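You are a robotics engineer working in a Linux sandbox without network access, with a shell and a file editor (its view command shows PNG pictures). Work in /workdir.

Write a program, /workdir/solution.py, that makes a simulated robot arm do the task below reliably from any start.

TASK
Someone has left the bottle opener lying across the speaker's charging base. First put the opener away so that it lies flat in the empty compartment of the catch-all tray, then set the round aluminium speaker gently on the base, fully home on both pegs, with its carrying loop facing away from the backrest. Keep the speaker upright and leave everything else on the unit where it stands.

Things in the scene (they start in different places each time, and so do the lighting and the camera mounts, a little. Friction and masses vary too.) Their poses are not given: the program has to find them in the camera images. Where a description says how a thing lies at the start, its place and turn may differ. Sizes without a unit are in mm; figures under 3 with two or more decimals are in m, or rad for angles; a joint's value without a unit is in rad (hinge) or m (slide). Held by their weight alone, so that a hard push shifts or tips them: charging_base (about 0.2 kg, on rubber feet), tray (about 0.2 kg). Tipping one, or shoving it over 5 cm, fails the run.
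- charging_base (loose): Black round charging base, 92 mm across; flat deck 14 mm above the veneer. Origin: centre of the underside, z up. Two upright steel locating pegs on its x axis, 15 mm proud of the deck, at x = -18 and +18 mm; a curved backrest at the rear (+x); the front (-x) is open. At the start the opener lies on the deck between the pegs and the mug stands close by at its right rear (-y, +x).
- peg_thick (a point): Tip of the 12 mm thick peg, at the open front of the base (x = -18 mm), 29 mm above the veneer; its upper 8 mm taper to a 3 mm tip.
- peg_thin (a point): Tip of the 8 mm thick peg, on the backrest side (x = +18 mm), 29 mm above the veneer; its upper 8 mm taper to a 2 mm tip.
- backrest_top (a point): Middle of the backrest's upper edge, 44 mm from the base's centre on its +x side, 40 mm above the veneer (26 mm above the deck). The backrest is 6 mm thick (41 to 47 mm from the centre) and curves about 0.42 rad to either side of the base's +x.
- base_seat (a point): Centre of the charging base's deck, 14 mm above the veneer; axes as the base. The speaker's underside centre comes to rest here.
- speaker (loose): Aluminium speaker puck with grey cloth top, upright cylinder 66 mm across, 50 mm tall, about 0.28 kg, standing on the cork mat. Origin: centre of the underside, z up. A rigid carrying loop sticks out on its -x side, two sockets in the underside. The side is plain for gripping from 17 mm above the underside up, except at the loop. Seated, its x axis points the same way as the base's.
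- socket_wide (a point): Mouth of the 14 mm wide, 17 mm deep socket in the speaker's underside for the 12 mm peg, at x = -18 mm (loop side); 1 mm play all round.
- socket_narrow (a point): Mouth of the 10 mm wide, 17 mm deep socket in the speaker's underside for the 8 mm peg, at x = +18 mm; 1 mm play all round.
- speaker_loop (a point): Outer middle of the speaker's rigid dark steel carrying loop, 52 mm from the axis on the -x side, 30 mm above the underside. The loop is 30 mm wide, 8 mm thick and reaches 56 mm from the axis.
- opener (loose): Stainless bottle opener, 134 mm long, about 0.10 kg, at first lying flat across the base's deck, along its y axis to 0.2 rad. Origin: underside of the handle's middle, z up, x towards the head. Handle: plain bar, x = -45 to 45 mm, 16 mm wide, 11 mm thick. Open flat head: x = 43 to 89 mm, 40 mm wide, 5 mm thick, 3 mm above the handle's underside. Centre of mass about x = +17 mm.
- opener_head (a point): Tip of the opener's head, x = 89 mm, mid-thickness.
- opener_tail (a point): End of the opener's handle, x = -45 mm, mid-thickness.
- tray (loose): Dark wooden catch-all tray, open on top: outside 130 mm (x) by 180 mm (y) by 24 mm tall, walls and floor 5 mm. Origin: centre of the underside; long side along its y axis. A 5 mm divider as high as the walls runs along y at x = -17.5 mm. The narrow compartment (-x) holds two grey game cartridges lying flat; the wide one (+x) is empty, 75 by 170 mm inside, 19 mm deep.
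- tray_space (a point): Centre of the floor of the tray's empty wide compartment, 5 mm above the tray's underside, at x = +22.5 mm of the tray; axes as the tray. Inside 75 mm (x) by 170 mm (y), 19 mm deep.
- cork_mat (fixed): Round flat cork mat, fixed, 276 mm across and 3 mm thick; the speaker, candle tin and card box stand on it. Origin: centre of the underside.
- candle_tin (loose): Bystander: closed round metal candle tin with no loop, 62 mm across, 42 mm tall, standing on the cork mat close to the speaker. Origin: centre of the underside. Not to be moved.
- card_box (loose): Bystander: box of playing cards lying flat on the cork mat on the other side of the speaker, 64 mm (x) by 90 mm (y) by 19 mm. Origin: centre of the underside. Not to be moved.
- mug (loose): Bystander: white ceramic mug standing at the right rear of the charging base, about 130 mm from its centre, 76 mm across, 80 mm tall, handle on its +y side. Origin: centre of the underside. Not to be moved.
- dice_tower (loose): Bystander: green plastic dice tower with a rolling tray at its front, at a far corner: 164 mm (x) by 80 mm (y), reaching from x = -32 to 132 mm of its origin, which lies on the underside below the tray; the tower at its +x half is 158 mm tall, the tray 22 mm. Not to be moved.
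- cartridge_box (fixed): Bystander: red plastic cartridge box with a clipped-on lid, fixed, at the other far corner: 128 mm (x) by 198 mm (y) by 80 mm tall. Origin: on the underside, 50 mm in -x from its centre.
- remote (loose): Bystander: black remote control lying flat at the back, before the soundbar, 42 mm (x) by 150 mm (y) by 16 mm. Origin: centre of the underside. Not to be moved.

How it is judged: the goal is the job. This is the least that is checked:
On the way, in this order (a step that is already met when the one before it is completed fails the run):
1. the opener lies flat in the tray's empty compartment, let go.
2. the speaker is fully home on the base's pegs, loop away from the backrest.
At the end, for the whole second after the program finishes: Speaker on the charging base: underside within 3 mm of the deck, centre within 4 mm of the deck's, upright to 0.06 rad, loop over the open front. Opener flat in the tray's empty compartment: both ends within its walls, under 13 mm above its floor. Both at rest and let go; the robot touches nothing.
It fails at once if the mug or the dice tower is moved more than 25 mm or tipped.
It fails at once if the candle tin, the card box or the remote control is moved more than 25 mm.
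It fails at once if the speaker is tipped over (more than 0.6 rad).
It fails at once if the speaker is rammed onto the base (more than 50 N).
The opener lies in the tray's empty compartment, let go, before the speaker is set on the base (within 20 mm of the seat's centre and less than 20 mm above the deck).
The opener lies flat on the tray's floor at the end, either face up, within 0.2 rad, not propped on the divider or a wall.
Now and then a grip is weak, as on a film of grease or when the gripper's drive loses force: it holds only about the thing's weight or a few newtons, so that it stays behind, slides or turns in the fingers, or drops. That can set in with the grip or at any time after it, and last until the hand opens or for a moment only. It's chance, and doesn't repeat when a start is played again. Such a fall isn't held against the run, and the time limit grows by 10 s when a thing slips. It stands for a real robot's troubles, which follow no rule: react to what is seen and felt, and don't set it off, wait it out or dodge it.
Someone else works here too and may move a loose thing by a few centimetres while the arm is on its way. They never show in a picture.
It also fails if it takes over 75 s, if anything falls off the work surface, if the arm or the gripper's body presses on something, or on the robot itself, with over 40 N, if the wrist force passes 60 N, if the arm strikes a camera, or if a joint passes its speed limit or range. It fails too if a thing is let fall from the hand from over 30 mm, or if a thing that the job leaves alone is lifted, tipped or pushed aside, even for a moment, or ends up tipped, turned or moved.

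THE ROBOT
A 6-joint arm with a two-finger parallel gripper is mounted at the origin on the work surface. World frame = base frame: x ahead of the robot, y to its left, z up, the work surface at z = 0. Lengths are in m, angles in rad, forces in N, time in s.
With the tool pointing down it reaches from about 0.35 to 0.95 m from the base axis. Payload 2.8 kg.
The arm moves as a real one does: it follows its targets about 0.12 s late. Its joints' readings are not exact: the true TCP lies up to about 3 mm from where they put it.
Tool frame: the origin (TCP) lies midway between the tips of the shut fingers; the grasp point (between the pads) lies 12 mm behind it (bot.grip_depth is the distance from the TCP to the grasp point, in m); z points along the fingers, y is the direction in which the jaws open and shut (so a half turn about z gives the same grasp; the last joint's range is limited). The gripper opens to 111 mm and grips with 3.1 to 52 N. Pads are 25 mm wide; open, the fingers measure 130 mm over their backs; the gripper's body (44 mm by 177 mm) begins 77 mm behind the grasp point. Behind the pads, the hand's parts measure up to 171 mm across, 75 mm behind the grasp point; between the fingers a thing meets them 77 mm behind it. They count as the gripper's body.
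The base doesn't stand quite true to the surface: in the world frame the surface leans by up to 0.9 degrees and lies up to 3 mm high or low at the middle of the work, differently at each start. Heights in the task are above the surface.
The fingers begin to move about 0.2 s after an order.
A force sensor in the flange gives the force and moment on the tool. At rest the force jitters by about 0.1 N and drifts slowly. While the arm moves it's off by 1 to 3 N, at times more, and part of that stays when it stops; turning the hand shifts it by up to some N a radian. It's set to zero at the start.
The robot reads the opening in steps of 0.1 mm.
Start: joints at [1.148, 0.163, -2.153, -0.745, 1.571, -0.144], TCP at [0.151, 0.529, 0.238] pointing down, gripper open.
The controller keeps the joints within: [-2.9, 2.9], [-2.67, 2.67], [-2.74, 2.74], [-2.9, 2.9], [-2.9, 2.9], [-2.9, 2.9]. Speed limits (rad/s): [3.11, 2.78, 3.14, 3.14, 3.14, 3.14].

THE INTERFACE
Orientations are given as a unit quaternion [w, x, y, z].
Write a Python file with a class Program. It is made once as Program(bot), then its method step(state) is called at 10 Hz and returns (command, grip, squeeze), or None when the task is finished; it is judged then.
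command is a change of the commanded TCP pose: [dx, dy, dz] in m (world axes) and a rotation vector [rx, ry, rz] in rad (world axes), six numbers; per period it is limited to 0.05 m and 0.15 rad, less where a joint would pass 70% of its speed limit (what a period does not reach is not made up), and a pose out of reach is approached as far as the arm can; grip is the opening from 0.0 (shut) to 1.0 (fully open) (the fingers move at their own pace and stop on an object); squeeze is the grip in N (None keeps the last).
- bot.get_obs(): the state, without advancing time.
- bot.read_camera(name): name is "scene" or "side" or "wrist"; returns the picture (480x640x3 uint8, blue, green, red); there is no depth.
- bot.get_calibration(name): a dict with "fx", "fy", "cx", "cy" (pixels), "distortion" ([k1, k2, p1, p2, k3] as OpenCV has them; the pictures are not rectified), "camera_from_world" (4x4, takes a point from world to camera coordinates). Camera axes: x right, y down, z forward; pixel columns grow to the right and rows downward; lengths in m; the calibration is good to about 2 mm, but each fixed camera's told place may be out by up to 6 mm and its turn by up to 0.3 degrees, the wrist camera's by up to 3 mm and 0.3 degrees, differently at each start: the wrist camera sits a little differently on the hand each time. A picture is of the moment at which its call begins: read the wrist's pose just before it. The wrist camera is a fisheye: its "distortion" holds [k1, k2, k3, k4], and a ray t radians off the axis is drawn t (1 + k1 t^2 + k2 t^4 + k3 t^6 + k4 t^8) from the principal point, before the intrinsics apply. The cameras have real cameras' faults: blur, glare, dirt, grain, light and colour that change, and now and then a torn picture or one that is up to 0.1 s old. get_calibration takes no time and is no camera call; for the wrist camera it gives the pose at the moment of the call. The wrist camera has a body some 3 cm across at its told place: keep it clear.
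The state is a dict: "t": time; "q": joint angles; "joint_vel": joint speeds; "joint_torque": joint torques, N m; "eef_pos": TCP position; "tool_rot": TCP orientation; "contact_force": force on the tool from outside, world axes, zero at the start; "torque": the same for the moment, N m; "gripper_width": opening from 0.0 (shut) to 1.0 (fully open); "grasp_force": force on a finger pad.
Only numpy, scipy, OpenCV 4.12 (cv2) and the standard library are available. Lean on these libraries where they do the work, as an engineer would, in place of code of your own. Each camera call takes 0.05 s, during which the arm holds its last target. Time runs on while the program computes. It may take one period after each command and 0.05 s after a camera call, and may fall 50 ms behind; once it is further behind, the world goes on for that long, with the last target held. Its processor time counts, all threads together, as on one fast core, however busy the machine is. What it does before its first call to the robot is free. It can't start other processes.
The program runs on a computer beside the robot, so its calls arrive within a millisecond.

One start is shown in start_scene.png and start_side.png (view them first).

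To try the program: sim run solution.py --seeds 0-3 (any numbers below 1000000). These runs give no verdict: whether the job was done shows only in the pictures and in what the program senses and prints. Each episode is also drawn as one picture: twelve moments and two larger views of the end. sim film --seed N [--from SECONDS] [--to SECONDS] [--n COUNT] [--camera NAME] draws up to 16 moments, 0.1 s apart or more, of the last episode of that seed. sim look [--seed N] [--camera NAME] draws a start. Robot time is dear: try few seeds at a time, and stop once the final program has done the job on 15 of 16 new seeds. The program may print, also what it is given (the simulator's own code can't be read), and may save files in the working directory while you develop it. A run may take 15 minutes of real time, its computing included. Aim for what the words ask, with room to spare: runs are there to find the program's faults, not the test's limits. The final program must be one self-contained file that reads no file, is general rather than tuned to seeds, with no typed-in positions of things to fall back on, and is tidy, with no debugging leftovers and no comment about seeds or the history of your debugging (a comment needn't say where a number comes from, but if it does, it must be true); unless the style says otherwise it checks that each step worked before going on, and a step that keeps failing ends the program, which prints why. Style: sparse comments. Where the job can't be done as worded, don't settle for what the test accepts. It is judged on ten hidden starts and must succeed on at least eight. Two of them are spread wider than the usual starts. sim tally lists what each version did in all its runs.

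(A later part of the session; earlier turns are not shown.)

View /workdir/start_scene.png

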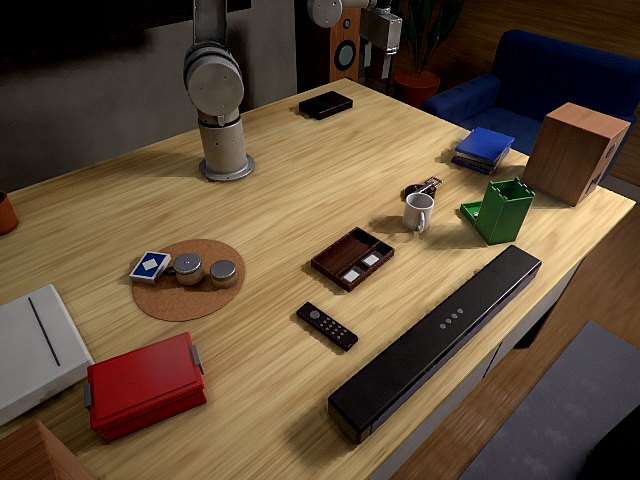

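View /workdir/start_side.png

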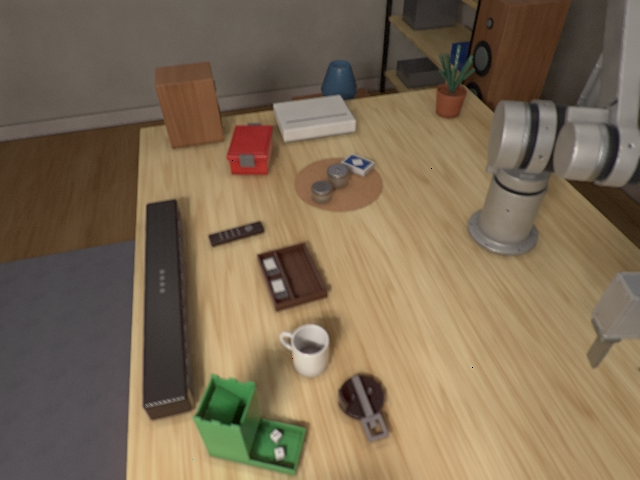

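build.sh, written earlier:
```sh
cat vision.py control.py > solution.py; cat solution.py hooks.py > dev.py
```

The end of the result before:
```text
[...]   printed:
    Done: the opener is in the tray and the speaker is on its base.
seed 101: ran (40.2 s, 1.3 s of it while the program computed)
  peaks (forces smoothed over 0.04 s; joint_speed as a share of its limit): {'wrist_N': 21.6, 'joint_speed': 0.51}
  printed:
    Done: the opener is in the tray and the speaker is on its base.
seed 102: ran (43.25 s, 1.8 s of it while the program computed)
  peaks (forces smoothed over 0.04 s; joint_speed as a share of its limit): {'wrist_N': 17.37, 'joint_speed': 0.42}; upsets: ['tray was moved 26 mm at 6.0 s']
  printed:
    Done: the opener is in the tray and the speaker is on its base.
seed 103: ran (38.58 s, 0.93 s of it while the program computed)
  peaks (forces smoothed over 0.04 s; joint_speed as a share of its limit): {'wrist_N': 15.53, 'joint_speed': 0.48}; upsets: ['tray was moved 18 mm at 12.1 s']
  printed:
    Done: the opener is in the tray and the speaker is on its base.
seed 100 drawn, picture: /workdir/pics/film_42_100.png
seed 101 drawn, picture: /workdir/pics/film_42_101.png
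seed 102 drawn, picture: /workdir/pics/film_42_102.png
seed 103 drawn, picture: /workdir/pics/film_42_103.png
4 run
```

```bash
cd /workdir && cat vision.py control.py | diff - solution.py && echo same; ls pics | tail -20; sim run solution.py --seeds 104-107 2>&1 | tail -60
```

```text
same
film_38_11.png
film_38_3.png
film_38_5.png
film_42_100.png
film_42_101.png
film_42_102.png
film_42_103.png
film_9_0.png
film_9_1.png
film_9_2.png
film_9_3.png
film_9_4.png
film_9_5.png
film_9_6.png
film_9_7.png
look_1.png
look_2.png
look_3.png
look_4.png
look_5.png
seed 104: ran (39.56 s, 1.21 s of it while the program computed)
  peaks (forces smoothed over 0.04 s; joint_speed as a share of its limit): {'wrist_N': 15.42, 'joint_speed': 0.36}
  printed:
    Done: the opener is in the tray and the speaker is on its base.
seed 105: ran (39.81 s, 2.01 s of it while the program computed)
  peaks (forces smoothed over 0.04 s; joint_speed as a share of its limit): {'wrist_N': 17.68, 'joint_speed': 0.49}; upsets: ['tray was moved 29 mm at 11.4 s']
  printed:
    Done: the opener is in the tray and the speaker is on its base.
seed 106: ran (42.91 s, 1.96 s of it while the program computed)
  peaks (forces smoothed over 0.04 s; joint_speed as a share of its limit): {'wrist_N': 12.49, 'joint_speed': 0.51}
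  printed:
    Done: the opener is in the tray and the speaker is on its base.
seed 107: ran (43.6 s, 1.45 s of it while the program computed)
  peaks (forces smoothed over 0.04 s; joint_speed as a share of its limit): {'wrist_N': 9.56, 'joint_speed': 0.51}
  printed:
    Done: the opener is in the tray and the speaker is on its base.
seed 104 drawn, picture: /workdir/pics/film_46_104.png
seed 105 drawn, picture: /workdir/pics/film_46_105.png
seed 106 drawn, picture: /workdir/pics/film_46_106.png
seed 107 drawn, picture: /workdir/pics/film_46_107.png
4 run
```

```bash
cd /workdir && cat > ends.py <<'E'
import sys,cv2,numpy as np
ims=[cv2.imread(p) for p in sys.argv[2:]]
print(ims[0].shape)
cv2.imwrite(sys.argv[1],np.vstack([i[-450:] for i in ims]))
E
python3 ends.py e1.png pics/film_42_10[0-3].png; python3 ends.py e2.png pics/film_46_10[4-7].png
```

View /workdir/e1.png

View /workdir/e2.png

```text
(1125, 1200, 3)
(1125, 1200, 3)
```

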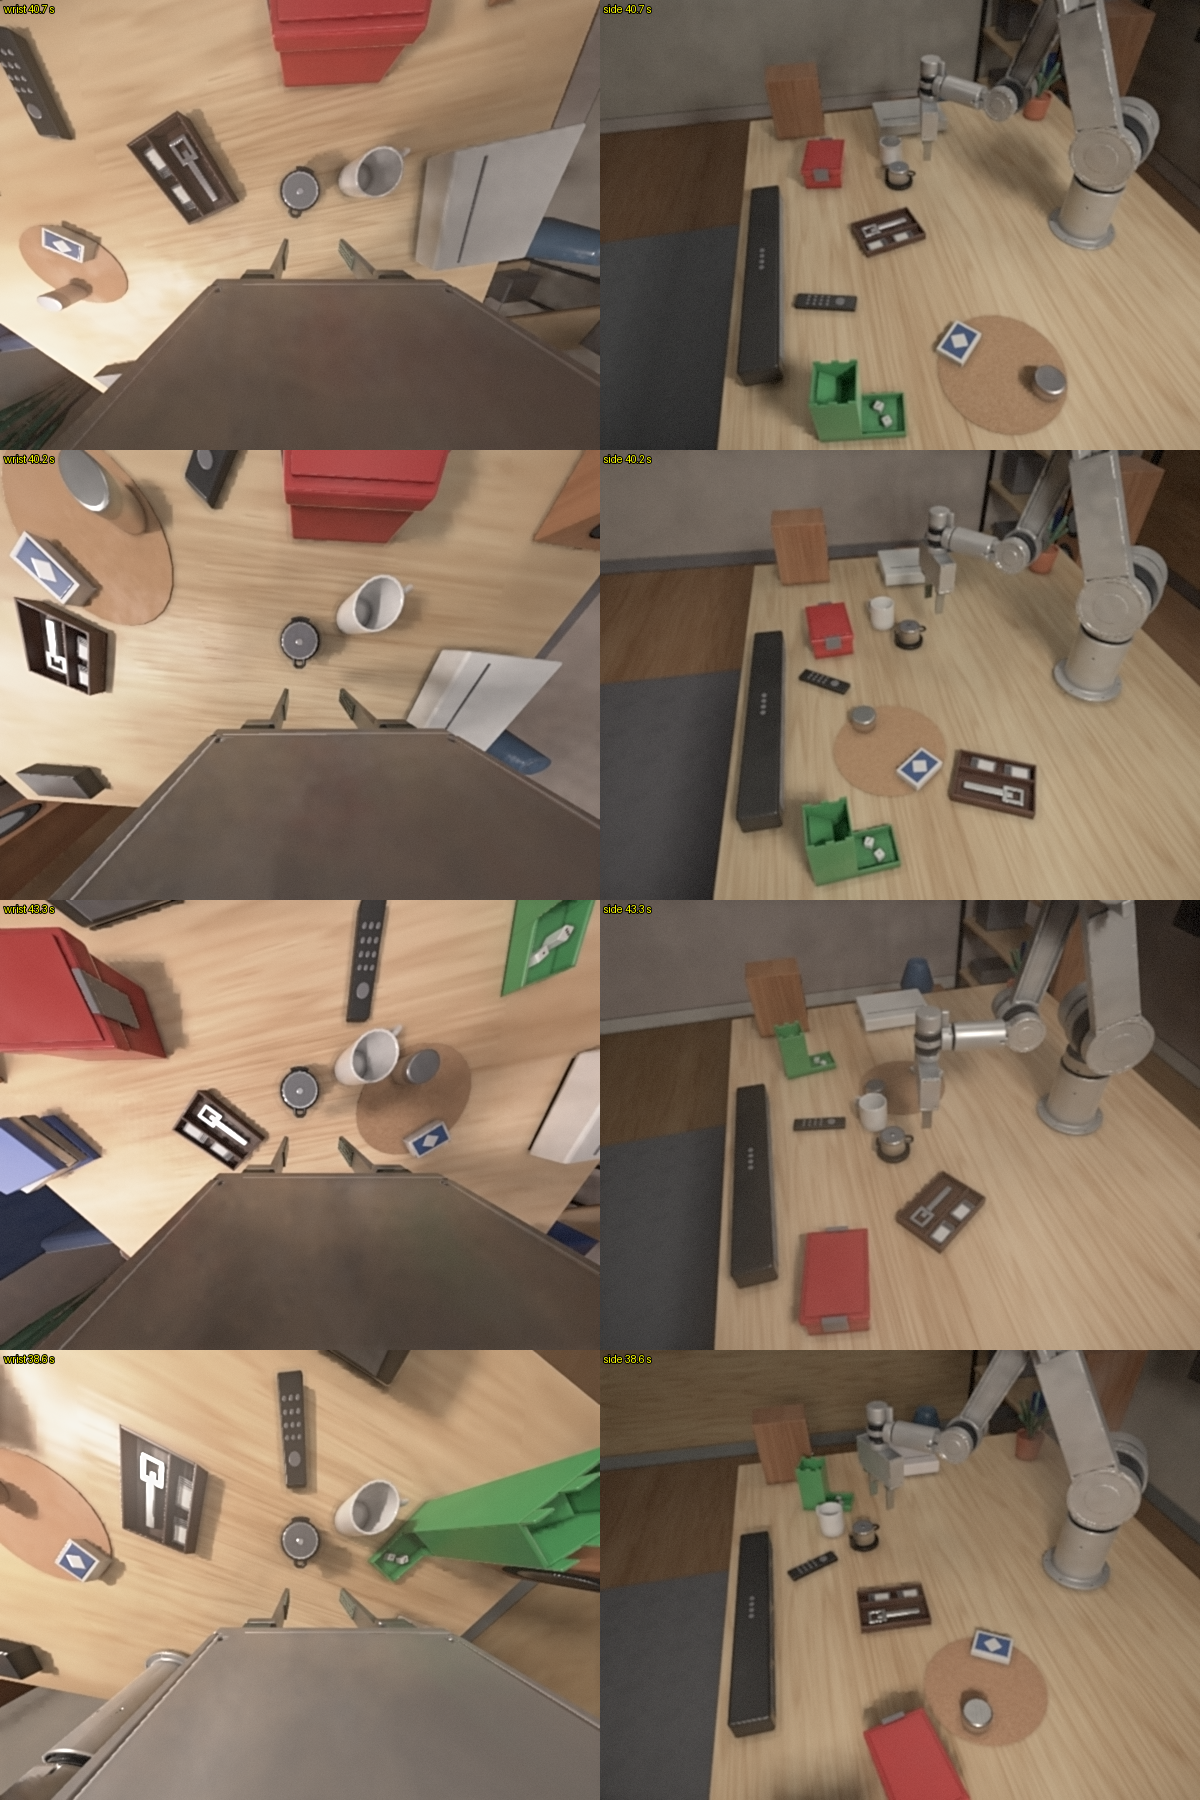

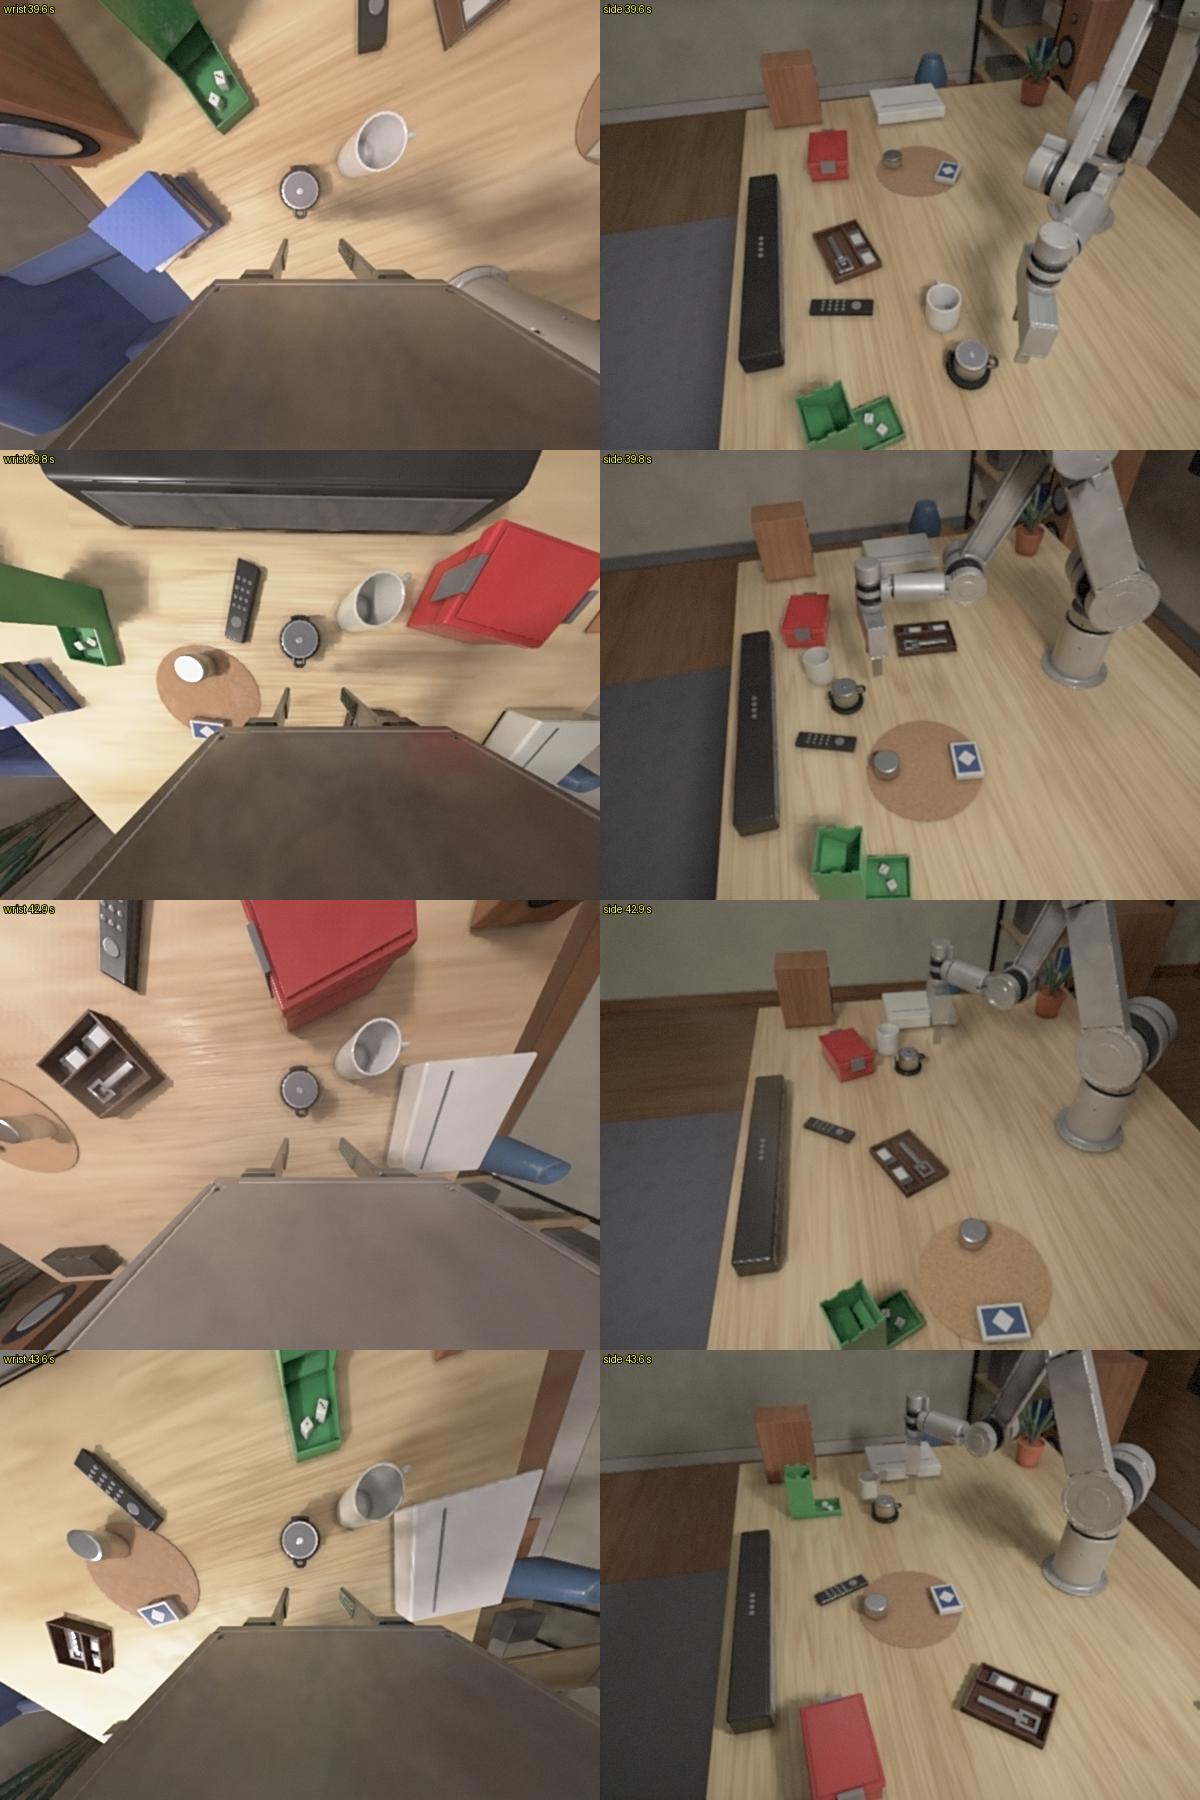

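```bash
cd /workdir && sim run solution.py --seeds 108-111 2>&1 | tail -60; python3 ends.py e1.png $(ls -t pics/film_*_1{08,09,10,11}.png | sort)
```

View /workdir/e1.png

```text
seed 108: ran (36.46 s, 1.06 s of it while the program computed)
  peaks (forces smoothed over 0.04 s; joint_speed as a share of its limit): {'wrist_N': 14.9, 'joint_speed': 0.5}; upsets: ['tray was moved 27 mm at 11.7 s']
  printed:
    Done: the opener is in the tray and the speaker is on its base.
seed 109: ran (40.88 s, 1.48 s of it while the program computed)
  peaks (forces smoothed over 0.04 s; joint_speed as a share of its limit): {'wrist_N': 19.52, 'joint_speed': 0.56}
  printed:
    Done: the opener is in the tray and the speaker is on its base.
seed 110: ran (38.9 s, 0.85 s of it while the program computed)
  peaks (forces smoothed over 0.04 s; joint_speed as a share of its limit): {'wrist_N': 16.21, 'joint_speed': 0.51}
  printed:
    Done: the opener is in the tray and the speaker is on its base.
seed 111: stopped at 75.00 s: out of time (75.0 s, 9.63 s of it while the program computed)
  peaks (forces smoothed over 0.04 s; joint_speed as a share of its limit): {'wrist_N': 2.21, 'joint_speed': 0.51}
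  printed:
    32.6 s: the speaker can't be made out
    45.2 s: the speaker can't be made out
    58.0 s: the speaker can't be made out
    70.5 s: the speaker can't be made out
seed 108 drawn, picture: /workdir/pics/film_50_108.png
seed 109 drawn, picture: /workdir/pics/film_50_109.png
seed 110 drawn, picture: /workdir/pics/film_50_110.png
seed 111 drawn, picture: /workdir/pics/film_50_111.png
4 run
(1125, 1200, 3)
```

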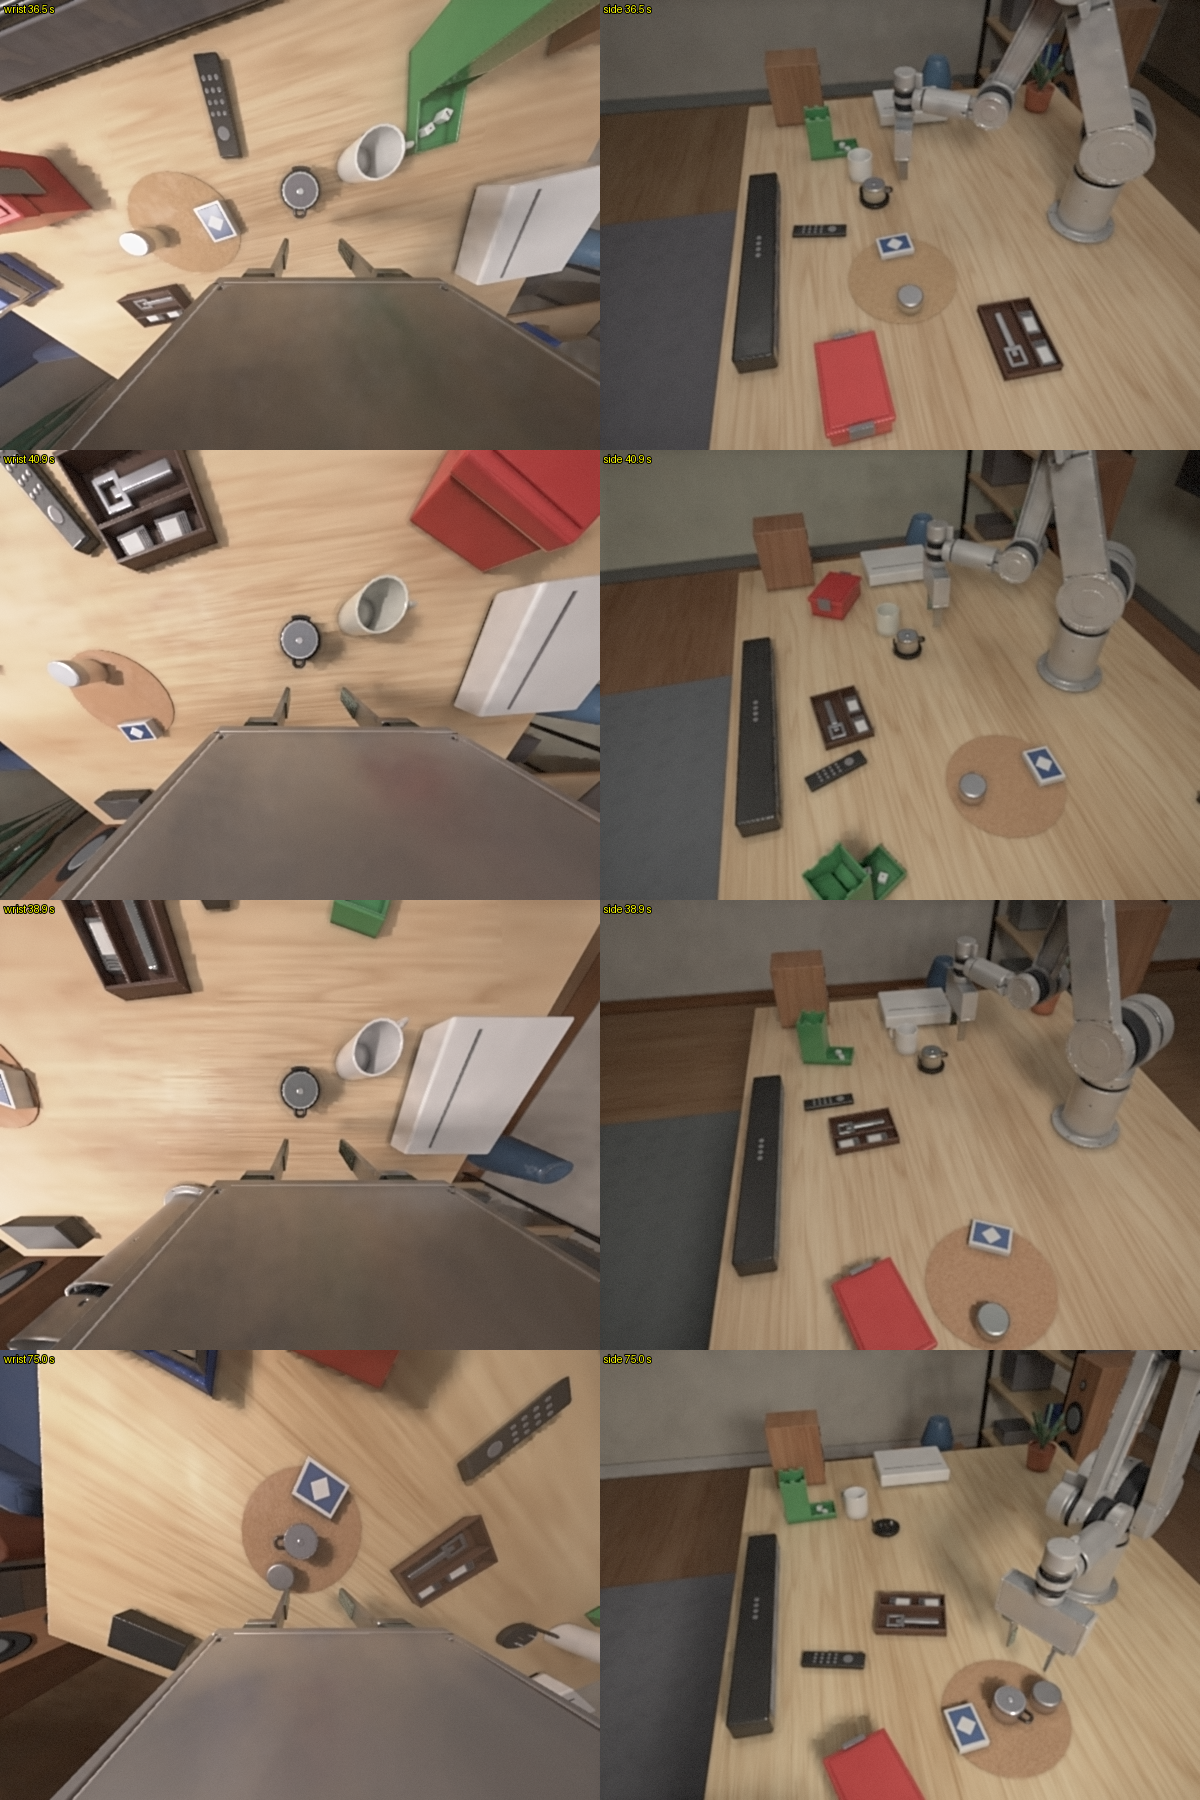

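```bash
cd /workdir && cat vision.py; cat hooks.py show.py
```

```bash
cd /workdir && cat control.py
```

```bash
cd /workdir && sh build.sh; sim run dev.py --seeds 111 2>&1 | tail -70; ls -t data | head -3
```

```text
"""Put the bottle opener in the tray, then seat the speaker on its charging base.

Things are found by matching their outlines to the pictures: a coarse search in a
top-down view, then a least-squares fit. The speaker and the base are measured with
the same wrist camera, so that the error of its mount cancels when they are mated.
"""
import cv2
import numpy as np
from scipy.ndimage import uniform_filter1d
from scipy.spatial.transform import Rotation

cv2.setNumThreads(1)
MM = 1e-3
PI = np.pi


# ---------------------------------------------------------------- geometry

def wrap(angle):
    return (angle + PI) % (2 * PI) - PI


def pose(x, y, z, yaw=0.0):
    c, s = np.cos(yaw), np.sin(yaw)
    return np.array([[c, -s, 0, x], [s, c, 0, y], [0, 0, 1, z], [0, 0, 0, 1.0]])


def yaw_of(T):
    return np.arctan2(T[1, 0], T[0, 0])


def tilt_of(T):
    return np.arccos(np.clip(T[2, 2], -1, 1))


def apply(T, points):
    return np.asarray(points) @ T[:3, :3].T + T[:3, 3]


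def gap(A, B):
    return np.linalg.norm(A[:2, 3] - B[:2, 3])


def hand_pose(state):
    """The tool frame turned over: z up the fingers, x towards the wrist camera."""
    T = np.eye(4)
    T[:3, :3] = Rotation.from_quat(state["tool_rot"], scalar_first=True).as_matrix() * [1, -1, -1]
    T[:3, 3] = state["eef_pos"]
    return T


# ---------------------------------------------------------------- outlines
# An edge sample is (x, y, normal x, normal y, top z, foot z, sign), given in mm. Where
# its wall faces the camera the edge shows at the foot. The sign tells whether the
# normal's side is the brighter (+1), the darker (-1), either (0) or WARMER in colour,
# which highlights on grey metal don't upset.

WARMER = 2


def arc(radius, top, sign, count, foot=None, span=(-PI, PI), x=0.0, y=0.0):
    a = span[0] + (np.arange(count) + 0.5) / count * (span[1] - span[0])
    rest = np.tile([top, top if foot is None else foot, sign], (count, 1))
    return np.c_[x + radius * np.cos(a), y + radius * np.sin(a), np.cos(a), np.sin(a), rest]


def chain(corners, top, sign, spacing, foot=None):
    """Samples along a polyline, with the normals to its right."""
    rows = []
    for p, q in zip(np.array(corners[:-1], float), np.array(corners[1:], float)):
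        length = np.linalg.norm(q - p)
        count = max(1, round(length / spacing))
        tx, ty = (q - p) / length
        rows += [[*(p + (q - p) * (i + 0.5) / count), ty, -tx, top, top if foot is None else foot, sign]
                 for i in range(count)]
    return np.array(rows)


def mirrored(rows):
    return np.vstack([rows, rows * [1, -1, 1, -1, 1, 1, 1]])


class Shape:
    def __init__(self, *parts, contrast=0.03, cover=None):
        rows = np.vstack(parts)
        self.xy, self.normal = rows[:, :2] * MM, rows[:, 2:4]
        self.top, self.foot, self.sign = rows[:, 4] * MM, rows[:, 5] * MM, rows[:, 6]
        self.size = np.linalg.norm(self.xy, axis=1).max()
        self.contrast = contrast  # an edge this strong counts half
        self.cover = cover  # radius and height of a round body that hides lower edges

    def seen_from(self, eye):
        """The edge points, and which of them show, for an eye in the shape's frame."""
        facing = np.sum((eye[:2] - self.xy) * self.normal, axis=1) > 0
        points = np.c_[self.xy, np.where(facing, self.foot, self.top)]
        shown = np.ones(len(points), bool)
        if self.cover:
            radius, height = self.cover
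            rise = (height - points[:, 2:]) / (eye[2] - points[:, 2:])
            crossing = np.linalg.norm(self.xy + rise * (eye[:2] - self.xy), axis=1)
            shown = (points[:, 2] >= height) | (crossing > radius + 2 * MM)
        return points, shown


TOP_EDGES = arc(32.5, 50, 0, 32), arc(29.3, 50, 1, 32), arc(6, 51, -1, 16)
LOOP_EDGES = (mirrored(chain([(-33, 15), (-47.5, 15), (-56, 6.5), (-56, 0)], 30, WARMER, 2.5)),
              mirrored(chain([(-48, 0), (-48, 3.3), (-44.3, 7), (-35, 7)], 30, WARMER, 2.5)))
SPEAKER_TOP = Shape(*TOP_EDGES, contrast=0.02)
LOOP = Shape(*LOOP_EDGES, cover=(33 * MM, 50 * MM))
SPEAKER = Shape(*TOP_EDGES, *LOOP_EDGES, contrast=0.02, cover=LOOP.cover)
FITTING_EDGES = (arc(47, 40, 1, 14, span=(-0.4, 0.4)), arc(41, 40, 0, 8, span=(-0.4, 0.4)),
                 mirrored(chain([(42.7, 19.1), (38.4, 17.1)], 40, 1, 1.0)),
                 arc(2, 27, -1, 8, x=-18), arc(1.7, 27, -1, 8, x=18),
                 *(arc(3, 14.5, -1, 5, y=y) for y in (-8.5, 0, 8.5)))
BASE_DISC = Shape(arc(46, 14, 1, 56, foot=0), contrast=0.06)
FITTINGS = Shape(*FITTING_EDGES)  # the base's backrest, peg tips and three contacts
BASE = Shape(arc(46, 14, 1, 56, foot=0, span=(0.55, 2 * PI - 0.55)), *FITTING_EDGES)
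OPENER = Shape(mirrored(chain([(-45, 0), (-45, -7.8), (41, -7.8)], 10, 0, 4)),
               mirrored(chain([(43, -10), (43, -19.7), (89, -19.7), (89, 0)], 7, 0, 4)),
               mirrored(chain([(82, 0), (82, -12), (55, -12)], 7, 0, 4)),
               mirrored(chain([(56, -6), (65, -6), (65, 0)], 7, 0, 4)))
TRAY_OUTLINE = Shape(mirrored(chain([(-65, 0), (-65, -90), (65, -90), (65, 0)], 24, 1, 8, foot=0)))
TRAY = Shape(mirrored(chain([(-65, 0), (-65, -90), (65, -90), (65, 0)], 24, 0, 8, foot=0)),
             mirrored(chain([(-60, 0), (-60, -85), (60, -85), (60, 0)], 24, 1, 12)),
             chain([(-20, 82), (-20, -82)], 24, -1, 12), chain([(-15, -82), (-15, 82)], 24, -1, 12), contrast=0.04)
REMOTE = Shape(mirrored(chain([(-21, 0), (-21, -75), (21, -75), (21, 0)], 16, 1, 8, foot=0)))
CARDS = Shape(mirrored(chain([(-32, 0), (-32, -45), (32, -45), (32, 0)], 19, 0, 8)),
              mirrored(chain([(-26, 0), (-26, -39), (26, -39), (26, 0)], 19, 1, 8)))
MAT = Shape(arc(138, 3, 1, 60), arc(138, 3, 0, 90))
TIN = Shape(arc(30, 42, 0, 32))
MUG = Shape(arc(38, 80, 0, 32), arc(34, 80, 0, 32))


# ---------------------------------------------------------------- pictures

class View:
    """A picture with its camera model. `boxes` (hand frame) block the wrist camera's sight."""

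    def __init__(self, image, calibration, hand=None, boxes=()):
        self.calibration, self.hand, self.boxes = calibration, hand, boxes
        self.from_world = np.array(calibration["camera_from_world"])
        self.eye = np.linalg.inv(self.from_world)[:3, 3]
        median = cv2.medianBlur(image, 3)
        image = np.where(cv2.absdiff(image, median) > 25, median, image)
        self.image = cv2.GaussianBlur(image.astype(np.float32), (0, 0), 0.7)
        self.black = 3 + 0.15 * float(self.image[100:340:4, 160:480:4].mean())

    def project(self, points):
        c, k = self.calibration, [float(v) for v in self.calibration["distortion"]]
        x, y, z = np.moveaxis(apply(self.from_world.astype(points.dtype), points), -1, 0)
        r = np.hypot(x, y) + 1e-9
        if self.hand is not None:
            t = np.arctan2(r, z)
            t2 = t * t
            scale = t * (1 + t2 * (k[0] + t2 * (k[1] + t2 * (k[2] + t2 * k[3])))) / r
        else:
            t2 = np.minimum((r / z) ** 2, 1.0)
            scale = (1 + t2 * (k[0] + t2 * (k[1] + t2 * k[4]))) / z
        return np.stack([c["fx"] * scale * x + c["cx"], c["fy"] * scale * y + c["cy"]], -1)

    def sample(self, pixels):
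        return cv2.remap(self.image, pixels.astype(np.float32), None, cv2.INTER_LINEAR,
                         borderMode=cv2.BORDER_REPLICATE)

    def colours(self, points):
        return self.sample(self.project(points))

    def sees(self, points):
        free = np.ones(len(points), bool)
        if self.boxes:
            to_hand = np.linalg.inv(self.hand)
            eye = apply(to_hand, self.eye)
            rays = apply(to_hand, points) - eye + 1e-9
            for low, high in self.boxes:
                a, b = (np.array(low) - eye) / rays, (np.array(high) - eye) / rays
                free &= np.minimum(a, b).max(1) > np.minimum(np.maximum(a, b).min(1), 1)
        return free


def plane(centre, half, z, step):
    xs, ys = (c + np.arange(-n, n + 1, dtype=np.float32) * step for c, n in zip(np.float32(centre), half))
    x, y = np.meshgrid(xs, ys, indexing="ij")
    return np.stack([x, y, np.full_like(x, z)], -1).astype(np.float32)


def edge_maps(view, grid):
    """Strength and direction of the edges in a top-down view, signed and unsigned."""
    image = cv2.GaussianBlur(cv2.log(view.colours(grid) + view.black), (0, 0), 0.8)
    gx = cv2.Sobel(image, cv2.CV_32F, 0, 1, scale=1 / 8)
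    gy = cv2.Sobel(image, cv2.CV_32F, 1, 0, scale=1 / 8)
    gx, gy, cos2, sin2 = (cv2.transform(m, np.full((1, 3), 1 / 3))
                          for m in (gx, gy, gx * gx - gy * gy, 2 * gx * gy))
    norm, norm2 = np.sqrt(gx * gx + gy * gy + 0.03 ** 2), np.hypot(cos2, sin2) + 0.025 ** 2
    return np.array([gx / norm, gy / norm, cos2 / norm2, sin2 / norm2])


def search(shape, views, centre, reach, z, yaws=(0.0,), step=1.5 * MM, count=1):
    """The best level poses of a shape within `reach` of `centre`, as (pose, score)."""
    half = np.ceil(np.broadcast_to(reach, 2) / step).astype(int)
    rim, size = int(shape.size / step) + 2, 2 * half + 1
    heights = np.round((3 * shape.top + shape.foot) / 4 / (4 * MM)).astype(int)
    if np.ptp(heights) <= 1:
        heights[:] = heights.min()
    layers = {h: sum(edge_maps(v, plane(centre, half + rim, z + 4 * MM * h, step)) for v in views) / len(views)
              for h in set(heights)}
    responses = {}

    def response(h, signed, direction):
        if (h, signed, direction) not in responses:
            a = direction * PI / 12 * (1 if signed else 2)
            u, v = layers[h][:2] if signed else layers[h][2:]
            along = u * np.float32(np.cos(a)) + v * np.float32(np.sin(a))
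            responses[h, signed, direction] = along * np.abs(along) if signed else np.maximum(along, 0)
        return responses[h, signed, direction]

    best, best_yaw = np.full(size, -np.inf, np.float32), np.zeros(size)
    normals = np.arctan2(shape.normal[:, 1], shape.normal[:, 0]) + PI * (shape.sign < 0)
    for yaw in yaws:
        cells = np.rint(shape.xy @ pose(0, 0, 0, yaw)[:2, :2].T / step).astype(int) + rim
        directions = np.rint((normals + yaw) * 12 / PI).astype(int) % np.where(shape.sign, 24, 12)
        total = np.zeros(size, np.float32)
        for (i, j), h, sign, d in zip(cells.tolist(), heights.tolist(), shape.sign.tolist(), directions.tolist()):
            total += response(h, sign != 0, d)[i:i + size[0], j:j + size[1]]
        best_yaw[total > best] = yaw
        best = np.maximum(best, total)
    found, apart = [], int(0.025 / step)
    for _ in range(count):
        i, j = np.unravel_index(best.argmax(), best.shape)
        xy = np.asarray(centre) + (np.array([i, j]) - half) * step
        found.append((pose(*xy, z, best_yaw[i, j]), best[i, j] / len(shape.xy)))
        best[max(i - apart, 0):i + apart, max(j - apart, 0):j + apart] = -np.inf
    return found


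def nudged(T, delta):
    """T shifted in world axes and turned about its own."""
    out = T.copy()
    out[:3, :3] = T[:3, :3] @ Rotation.from_rotvec(delta[3:6]).as_matrix()
    out[:3, 3] += delta[:3]
    return out


def match_edges(shape, view, T, window):
    """For each edge sample: d(pixel offset)/d(pose), offset to the picture's edge, its strength."""
    points, shown = shape.seen_from(apply(np.linalg.inv(T), view.eye))
    shown &= view.sees(apply(T, points))
    points, sign = points[shown], shape.sign[shown]
    if not len(points):
        return np.zeros((0, 7)), np.zeros(0), np.zeros(0)
    pixels = view.project(apply(T, points))
    outward = np.c_[shape.normal[shown], np.zeros(len(points))] * 1e-4
    along = view.project(apply(T, points + np.cross([0, 0, 1], outward))) - pixels
    normal = along[:, ::-1] * [1, -1] / np.linalg.norm(along, axis=1, keepdims=True)
    normal *= np.sign(np.sum((view.project(apply(T, points + outward)) - pixels) * normal, 1, keepdims=True))
    moved = view.project(np.array([apply(nudged(T, d), points) for d in np.eye(6) * 1e-4]))
    jacobian = np.c_[np.sum((moved - pixels) * normal, -1).T / 1e-4, sign * (sign != WARMER)]

    offsets = np.arange(-window - 1, window + 1.25, 0.5)
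    profile = view.sample(pixels[:, None] + offsets[:, None] * normal[:, None])
    slope = (profile[:, 2:] - profile[:, :-2]) / (profile.mean(1, keepdims=True) + view.black)
    sign = sign[:, None]
    slope = np.select([sign == 0, sign == WARMER], [np.sqrt((slope ** 2).mean(2)), slope @ (-0.8, 0, 1)],
                      slope.mean(2) * sign)
    before, here, after = slope[:, :-2], slope[:, 1:-1], slope[:, 2:]
    peaks = np.where((here >= before) & (here > after), np.maximum(here, 0), 0)
    strength = peaks ** 2 / (peaks ** 2 + shape.contrast ** 2)
    offsets = offsets[2:-2]
    pick = np.arange(len(points)), np.argmax(np.sqrt(peaks) * np.exp(-(offsets / window) ** 2), 1)
    fraction = (before - after)[pick] / np.minimum(2 * (before - 2 * here + after)[pick], -1e-6)
    return jacobian, offsets[pick[1]] + 0.5 * np.clip(fraction, -1, 1), strength[pick]


def agreement(shape, view, T, pixels=1):
    """How well the picture's edges lie on the shape's, as it stands."""
    _, offset, strength = match_edges(shape, view, T, pixels + 1)
    return np.sum(strength * np.exp(-(offset / pixels) ** 2)) / max(len(offset), 0.4 * len(shape.xy))


def fit(shape, views, start, dz=4 * MM, tilt=(1e-4, 1e-4), turn=0.3, windows=(4, 3, 2, 2, 2)):
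    """Refine a pose, given how far its height, tilt and turn may be off; returns (pose, score)."""
    sigma = np.array([0.02, 0.02, dz, *tilt, turn, 0.5])  # the last: pixels by which blur shifts edges
    delta = np.zeros(7)
    for window in windows:
        matches = [match_edges(shape, v, nudged(start, delta), window) for v in views]
        jacobian, offset, strength = (np.concatenate(m) for m in zip(*matches))
        if len(offset) < 12:
            return start, 0.0
        residual = offset - jacobian[:, 6] * delta[6]
        change = np.zeros(7)
        for _ in range(4):
            weight = strength / (1 + ((residual - jacobian @ change) / (0.25 * window)) ** 2) / 0.6 ** 2
            change = np.linalg.solve(jacobian.T * weight @ jacobian + np.diag(sigma ** -2),
                                     jacobian.T @ (weight * residual) - delta / sigma ** 2)
        delta += change
    matched = np.sum(strength * np.exp(-(residual - jacobian @ change) ** 2))
    return nudged(start, delta), matched / max(len(offset), 0.4 * len(shape.xy) * len(views))


def turns(step, middle=0.0, reach=PI):
    return middle + np.arange(-reach, reach, step)


def cartridge_contrast(views, tray):
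    """How much paler the tray's -x side is than its +x side."""
    strip = plane((0.04, 0), (2, 16), 12 * MM, 4 * MM)
    pale = [[np.percentile(v.colours(apply(tray, strip * [side, 1, 1]))[..., 0], 75) + v.black
             for side in (-1, 1)] for v in views]
    return float(np.mean([np.log(a / b) for a, b in pale]))


def tall_things(views):
    """Discs (x, y, radius, height) over the green tower and the red box."""
    def tints(view, z):
        grid = plane((0.68, 0), (18, 42), z, 0.015)
        colours = np.log(view.colours(grid) + 0.3 * view.black)
        return grid, np.moveaxis(colours - np.median(colours, axis=(0, 1)), -1, 0)

    discs = []
    for z, height, test in ((0.09, 0.16, lambda b, g, r: (g - r > 0.15) & (g - b > -0.15)),
                            (0.05, 0.08, lambda b, g, r: r - g > 0.3)):
        grids, colours = zip(*(tints(v, z) for v in views))
        hull = np.all([test(*c) for c in colours], axis=0)
        discs += [(x, y, 0.025, height) for x, y, _ in grids[0][hull]]
    return discs


def survey(views):
    """Rough poses of the things on the unit."""
    middle, reach, step = (0.55, 0.0), (0.3, 0.56), 3 * MM
    half_turn = turns(0.1, reach=PI / 2)
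    base = search(BASE_DISC, views, middle, reach, 0, step=step)[0][0]
    cans = search(TIN, views, middle, reach, 7 * MM, step=step, count=25)
    mats = search(MAT, views, middle, reach, 0, step=4 * MM, count=25)
    _, mat, speaker, tin = max(((m + a + b - 2 * gap(A, M), M, A, B) for M, m in mats for A, a in cans for B, b in cans
                                if gap(A, M) < 0.11 and gap(B, M) < 0.14 and gap(A, B) > 0.06 and gap(M, base) > 0.15),
                               key=lambda found: found[0])
    speaker, tin = (T @ pose(0, 0, -4 * MM) for T in (speaker, tin))
    mug = max(search(MUG, views, base[:2, 3], 0.18, 0, step=step, count=6),
              key=lambda found: found[1] - 4 * abs(gap(found[0], base) - 0.13))[0]
    trays = [(T @ pose(0, 0, 0, flip), score)
             for T, score in search(TRAY_OUTLINE, views, middle, reach, 0, half_turn, 4 * MM, 5) for flip in (0, PI)]
    tray = max(trays, key=lambda found: found[1] + 0.5 * min(cartridge_contrast(views, found[0]), 0.6))[0]
    remote = max(search(REMOTE, views, (0.7, 0), (0.12, 0.4), 0, half_turn, 4 * MM, 4),
                 key=lambda found: found[1] - (gap(found[0], tray) < 0.09))[0]
    opener = search(OPENER, views, base[:2, 3], 0.04, 14 * MM, turns(0.1), 2 * MM)[0][0]
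    cards = search(CARDS, views, mat[:2, 3], 0.12, 3 * MM, half_turn, step)[0][0]
    return dict(base=base, mat=mat, speaker=speaker, tin=tin, mug=mug, tray=tray, remote=remote, opener=opener,
                cards=cards)


def best_fit(shape, views, starts, heights=(-6 * MM, 0, 6 * MM), **freedom):
    """The best of the fits from several starts, each tried at several heights along its sight line."""
    fits = []
    for T in starts:
        ray = views[0].eye - apply(T, (0, 0, shape.top.mean()))
        fits += [fit(shape, views, nudged(T, np.r_[ray / ray[2] * dz, 0, 0, 0]), **freedom) for dz in heights]
    return max(fits, key=lambda f: f[1])


def spot_opener(view, guess, reach):
    found = search(OPENER, [view], guess[:2, 3], reach, guess[2, 3], turns(0.07), 2 * MM, 3)
    return best_fit(OPENER, [view], [T for T, _ in found], dz=6 * MM)


def triangulate_opener(views, guess):
    """The opener may lie level or, after a fall, be propped on something."""
    level = best_fit(OPENER, views, [guess], np.array([-8, 0, 8, 16]) * MM, dz=0.02)
    leaning = [nudged(level[0], [0, 0, 0, 0, pitch, 0]) for pitch in (-0.2, 0.2)]
    tilted = best_fit(OPENER, views, leaning, (0, 8 * MM), dz=0.02, tilt=(0.02, 0.2))
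    return tilted[0] if tilted[1] > level[1] + 0.06 else level[0]


def spot_round(body, marks, whole, view, guess, reach):
    """Find a round body first, then the turn at which its marks match."""
    bodies = []
    for rough, _ in search(body, [view], guess[:2, 3], reach, guess[2, 3], count=3 if reach > 0.1 else 1):
        for dz in np.array([-10, -4, 2, 8]) * MM:
            start = search(body, [view], rough[:2, 3], 8 * MM, guess[2, 3] + dz, step=MM)[0][0]
            bodies.append(fit(body, [view], start, turn=1e-4, windows=(3, 2, 2)))
    tried, best, yaws = [], (guess, 0.0), turns(0.08)
    for centred, _ in sorted(bodies, key=lambda f: -f[1]):
        if best[1] > 0.6 or len(tried) == 4:
            break
        if all(gap(centred, T) > 1.5 * MM for T in tried):
            tried.append(centred)
            scores = np.array([agreement(marks, view, centred @ pose(0, 0, 0, yaw), 2) for yaw in yaws])
            starts = [centred @ pose(0, 0, 0, yaw) for yaw in yaws[np.argsort(-scores)[:3]]]
            best = max(best, best_fit(whole, [view], starts, [0], windows=(3, 2, 2, 2)), key=lambda f: f[1])
    return best


def spot_speaker(view, guess, reach):
    return spot_round(SPEAKER_TOP, LOOP, SPEAKER, view, guess, reach)


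def spot_base(view, guess, reach):
    return spot_round(BASE_DISC, FITTINGS, BASE, view, guess, reach)


def spot_tray(view, guess, reach):
    yaws = turns(0.04, yaw_of(guess), 0.8)
    rough = search(TRAY_OUTLINE, [view], guess[:2, 3], reach, guess[2, 3], yaws, 2 * MM)[0][0]
    if cartridge_contrast([view], rough) < -0.3:
        rough = rough @ pose(0, 0, 0, PI)
    starts = [rough @ pose(x * MM, y * MM, 0) for x, y in ((0, 0), (3, 3), (3, -3), (-3, 3), (-3, -3))]
    return best_fit(TRAY, [view], starts, dz=6 * MM)


# ---- dev hooks
import pickle as _pk, time as _tm, os as _os
def _f(T): return '(%.1f %.1f %.1f | %.1f t%.1f)'%(*(T[:3,3]*1e3),np.degrees(yaw_of(T)),np.degrees(tilt_of(T)))
_L=dict(views=[],steps=[],ev=[]); _P=[None]
def _log(*a):
    s='%.1f '%_P[0].arm.state['t']+' '.join(str(x) for x in a); _L['ev'].append(s)
    if not s.split()[1].startswith('.'): print(s)
_vi=View.__init__
def _vinit(s,im,c,h=None,b=()):
    _vi(s,im,c,h,b); s.id=len(_L['views']); _L['views'].append((im,c,h,b,_P[0].arm.state['t']))
View.__init__=_vinit
_L['fits']=[]
for _n in list(SPOTTERS):
    def _w(v,g,r,_fn=SPOTTERS[_n],_n=_n):
        T,s=_fn(v,g,r); _log('spot',_n,'v%d'%v.id,_f(T),'%.2f'%s); _L['fits'].append((_n,v.id,T,s,g,r)); return T,s
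    SPOTTERS[_n]=_w
_cf=Program.confirm
def _conf(s,n,sh,vs,**k):
    now,sc=fit(sh,vs[-1:],s.things[n],dz=2*MM,turn=.02)
    r=_cf(s,n,sh,vs,**k); _log('confirm',n,'v%d'%vs[-1].id,r,_f(now),'%.2f'%sc,'->',_f(s.things[n])); _L['fits'].append((n,vs[-1].id,s.things[n],sc,None,0)); return r
Program.confirm=_conf
_tr=Load.track
def _track(s,v,widely=False):
    r=_tr(s,v,widely); sc=agreement(s.shape,v,v.hand@s.tracked); _log('.track' if r and not (widely and s.slip()[0]>1e-5) else 'TRACK',s.name,'v%d'%v.id,r,widely,'%.1fmm %.3f'%(s.slip()[0]*1e3,s.slip()[1]),'%.2f'%sc); _L['fits'].append(('h'+s.name,v.id,v.hand@s.tracked,sc,None,0)); return r
Load.track=_track
_rm=Load.__init__
def _rem(s,n,g,v,w):
    _rm(s,n,g,v,w); _log('grip',s.name,'v%d'%v.id,_f(s.gripped),_f(s.looked),'w%.1f'%(s.width*1e3))
Load.__init__=_rem
_ss=Program.speaker_seated
def _seat(s,v):
    r=_ss(s,v)
    if gap(s.things['base'],s.things['speaker'])<.06: _log('seated',r,_f(np.linalg.inv(s.things['base']@pose(0,0,DECK))@s.things['speaker']))
    return r
Program.speaker_seated=_seat
_lo=Arm.lower
def _low(s,z,*a,**k):
    f0=s.force; n=len(_L['steps']); r=yield from _lo(s,z,*a,**k)
    F=np.array([x['contact_force'] for x,_ in _L['steps'][n:]]+[s.force])-f0
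    _log('lower',r,'z %.1f (expected %.1f)'%(s.hand[2,3]*1e3,z*1e3),'peak',np.round(np.abs(F).max(0),1)); return r
Arm.lower=_low
_st=Program.step
def _step(s,st):
    _P[0]=s; _L['steps'].append((st,s.arm.target.copy()))
    try: r=_st(s,st)
    except Exception:
        import traceback; traceback.print_exc(); print(traceback.format_exc()); r=None
    if 'f' not in _M:
        _M['n']={k:0 for k in _L}; tag='%d'%int(abs(s.arm.bot.get_calibration('scene')['camera_from_world'][0][3])*1e6); tag='%d_%s'%(_tm.time()%1e6,tag); print('log',tag); _M['tag']=tag; _M['k']=0; _M['f']=open('/workdir/data/r%s.pkl'%tag,'wb')
    if _M['f'].tell()>5e7: _M['k']+=1; _M['f']=open('/workdir/data/r%s.pkl.%d'%(_M['tag'],_M['k']),'wb')
    _pk.dump({k:_L[k][_M['n'][k]:] for k in _L},_M['f']); _M['f'].flush(); _M['n']={k:len(_L[k]) for k in _L}
    return r
_M={}
Program.step=_step
from draw import *
import sys
def load(tag):
    L={}
    for fn in sorted(glob.glob(sorted(glob.glob('data/r*%s*.pkl'%tag))[-1]+'*')):
        fh=open(fn,'rb')
        while True:
            try: d=pickle.load(fh)
            except Exception: break
            for k in d:
                if k!='saved': L.setdefault(k,[]).extend(d[k])
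    return L
def getv(L,i): x=L['views'][i]; return View(*x[:4])
SH2=dict(base=BASE,speaker=SPEAKER,opener=OPENER,tray=TRAY,hopener=OPENER,hspeaker=SPEAKER_TOP)
if __name__=='__main__':
    L=load(sys.argv[1]); ims=[]; ids=[int(x) for x in sys.argv[2:]]
    for n,i,T,s,g,r in L['fits']:
        if (ids and i in ids) or (not ids and n[0]!='h'):
            im=overlay(getv(L,i),[(SH2[n],T)],crop=1,size=380); cv2.putText(im,'%s v%d %.2f'%(n,i,s),(5,20),0,.6,(0,255,255),2); ims.append(im)
    cv2.imwrite('v.png',sheet(ims,5))
```

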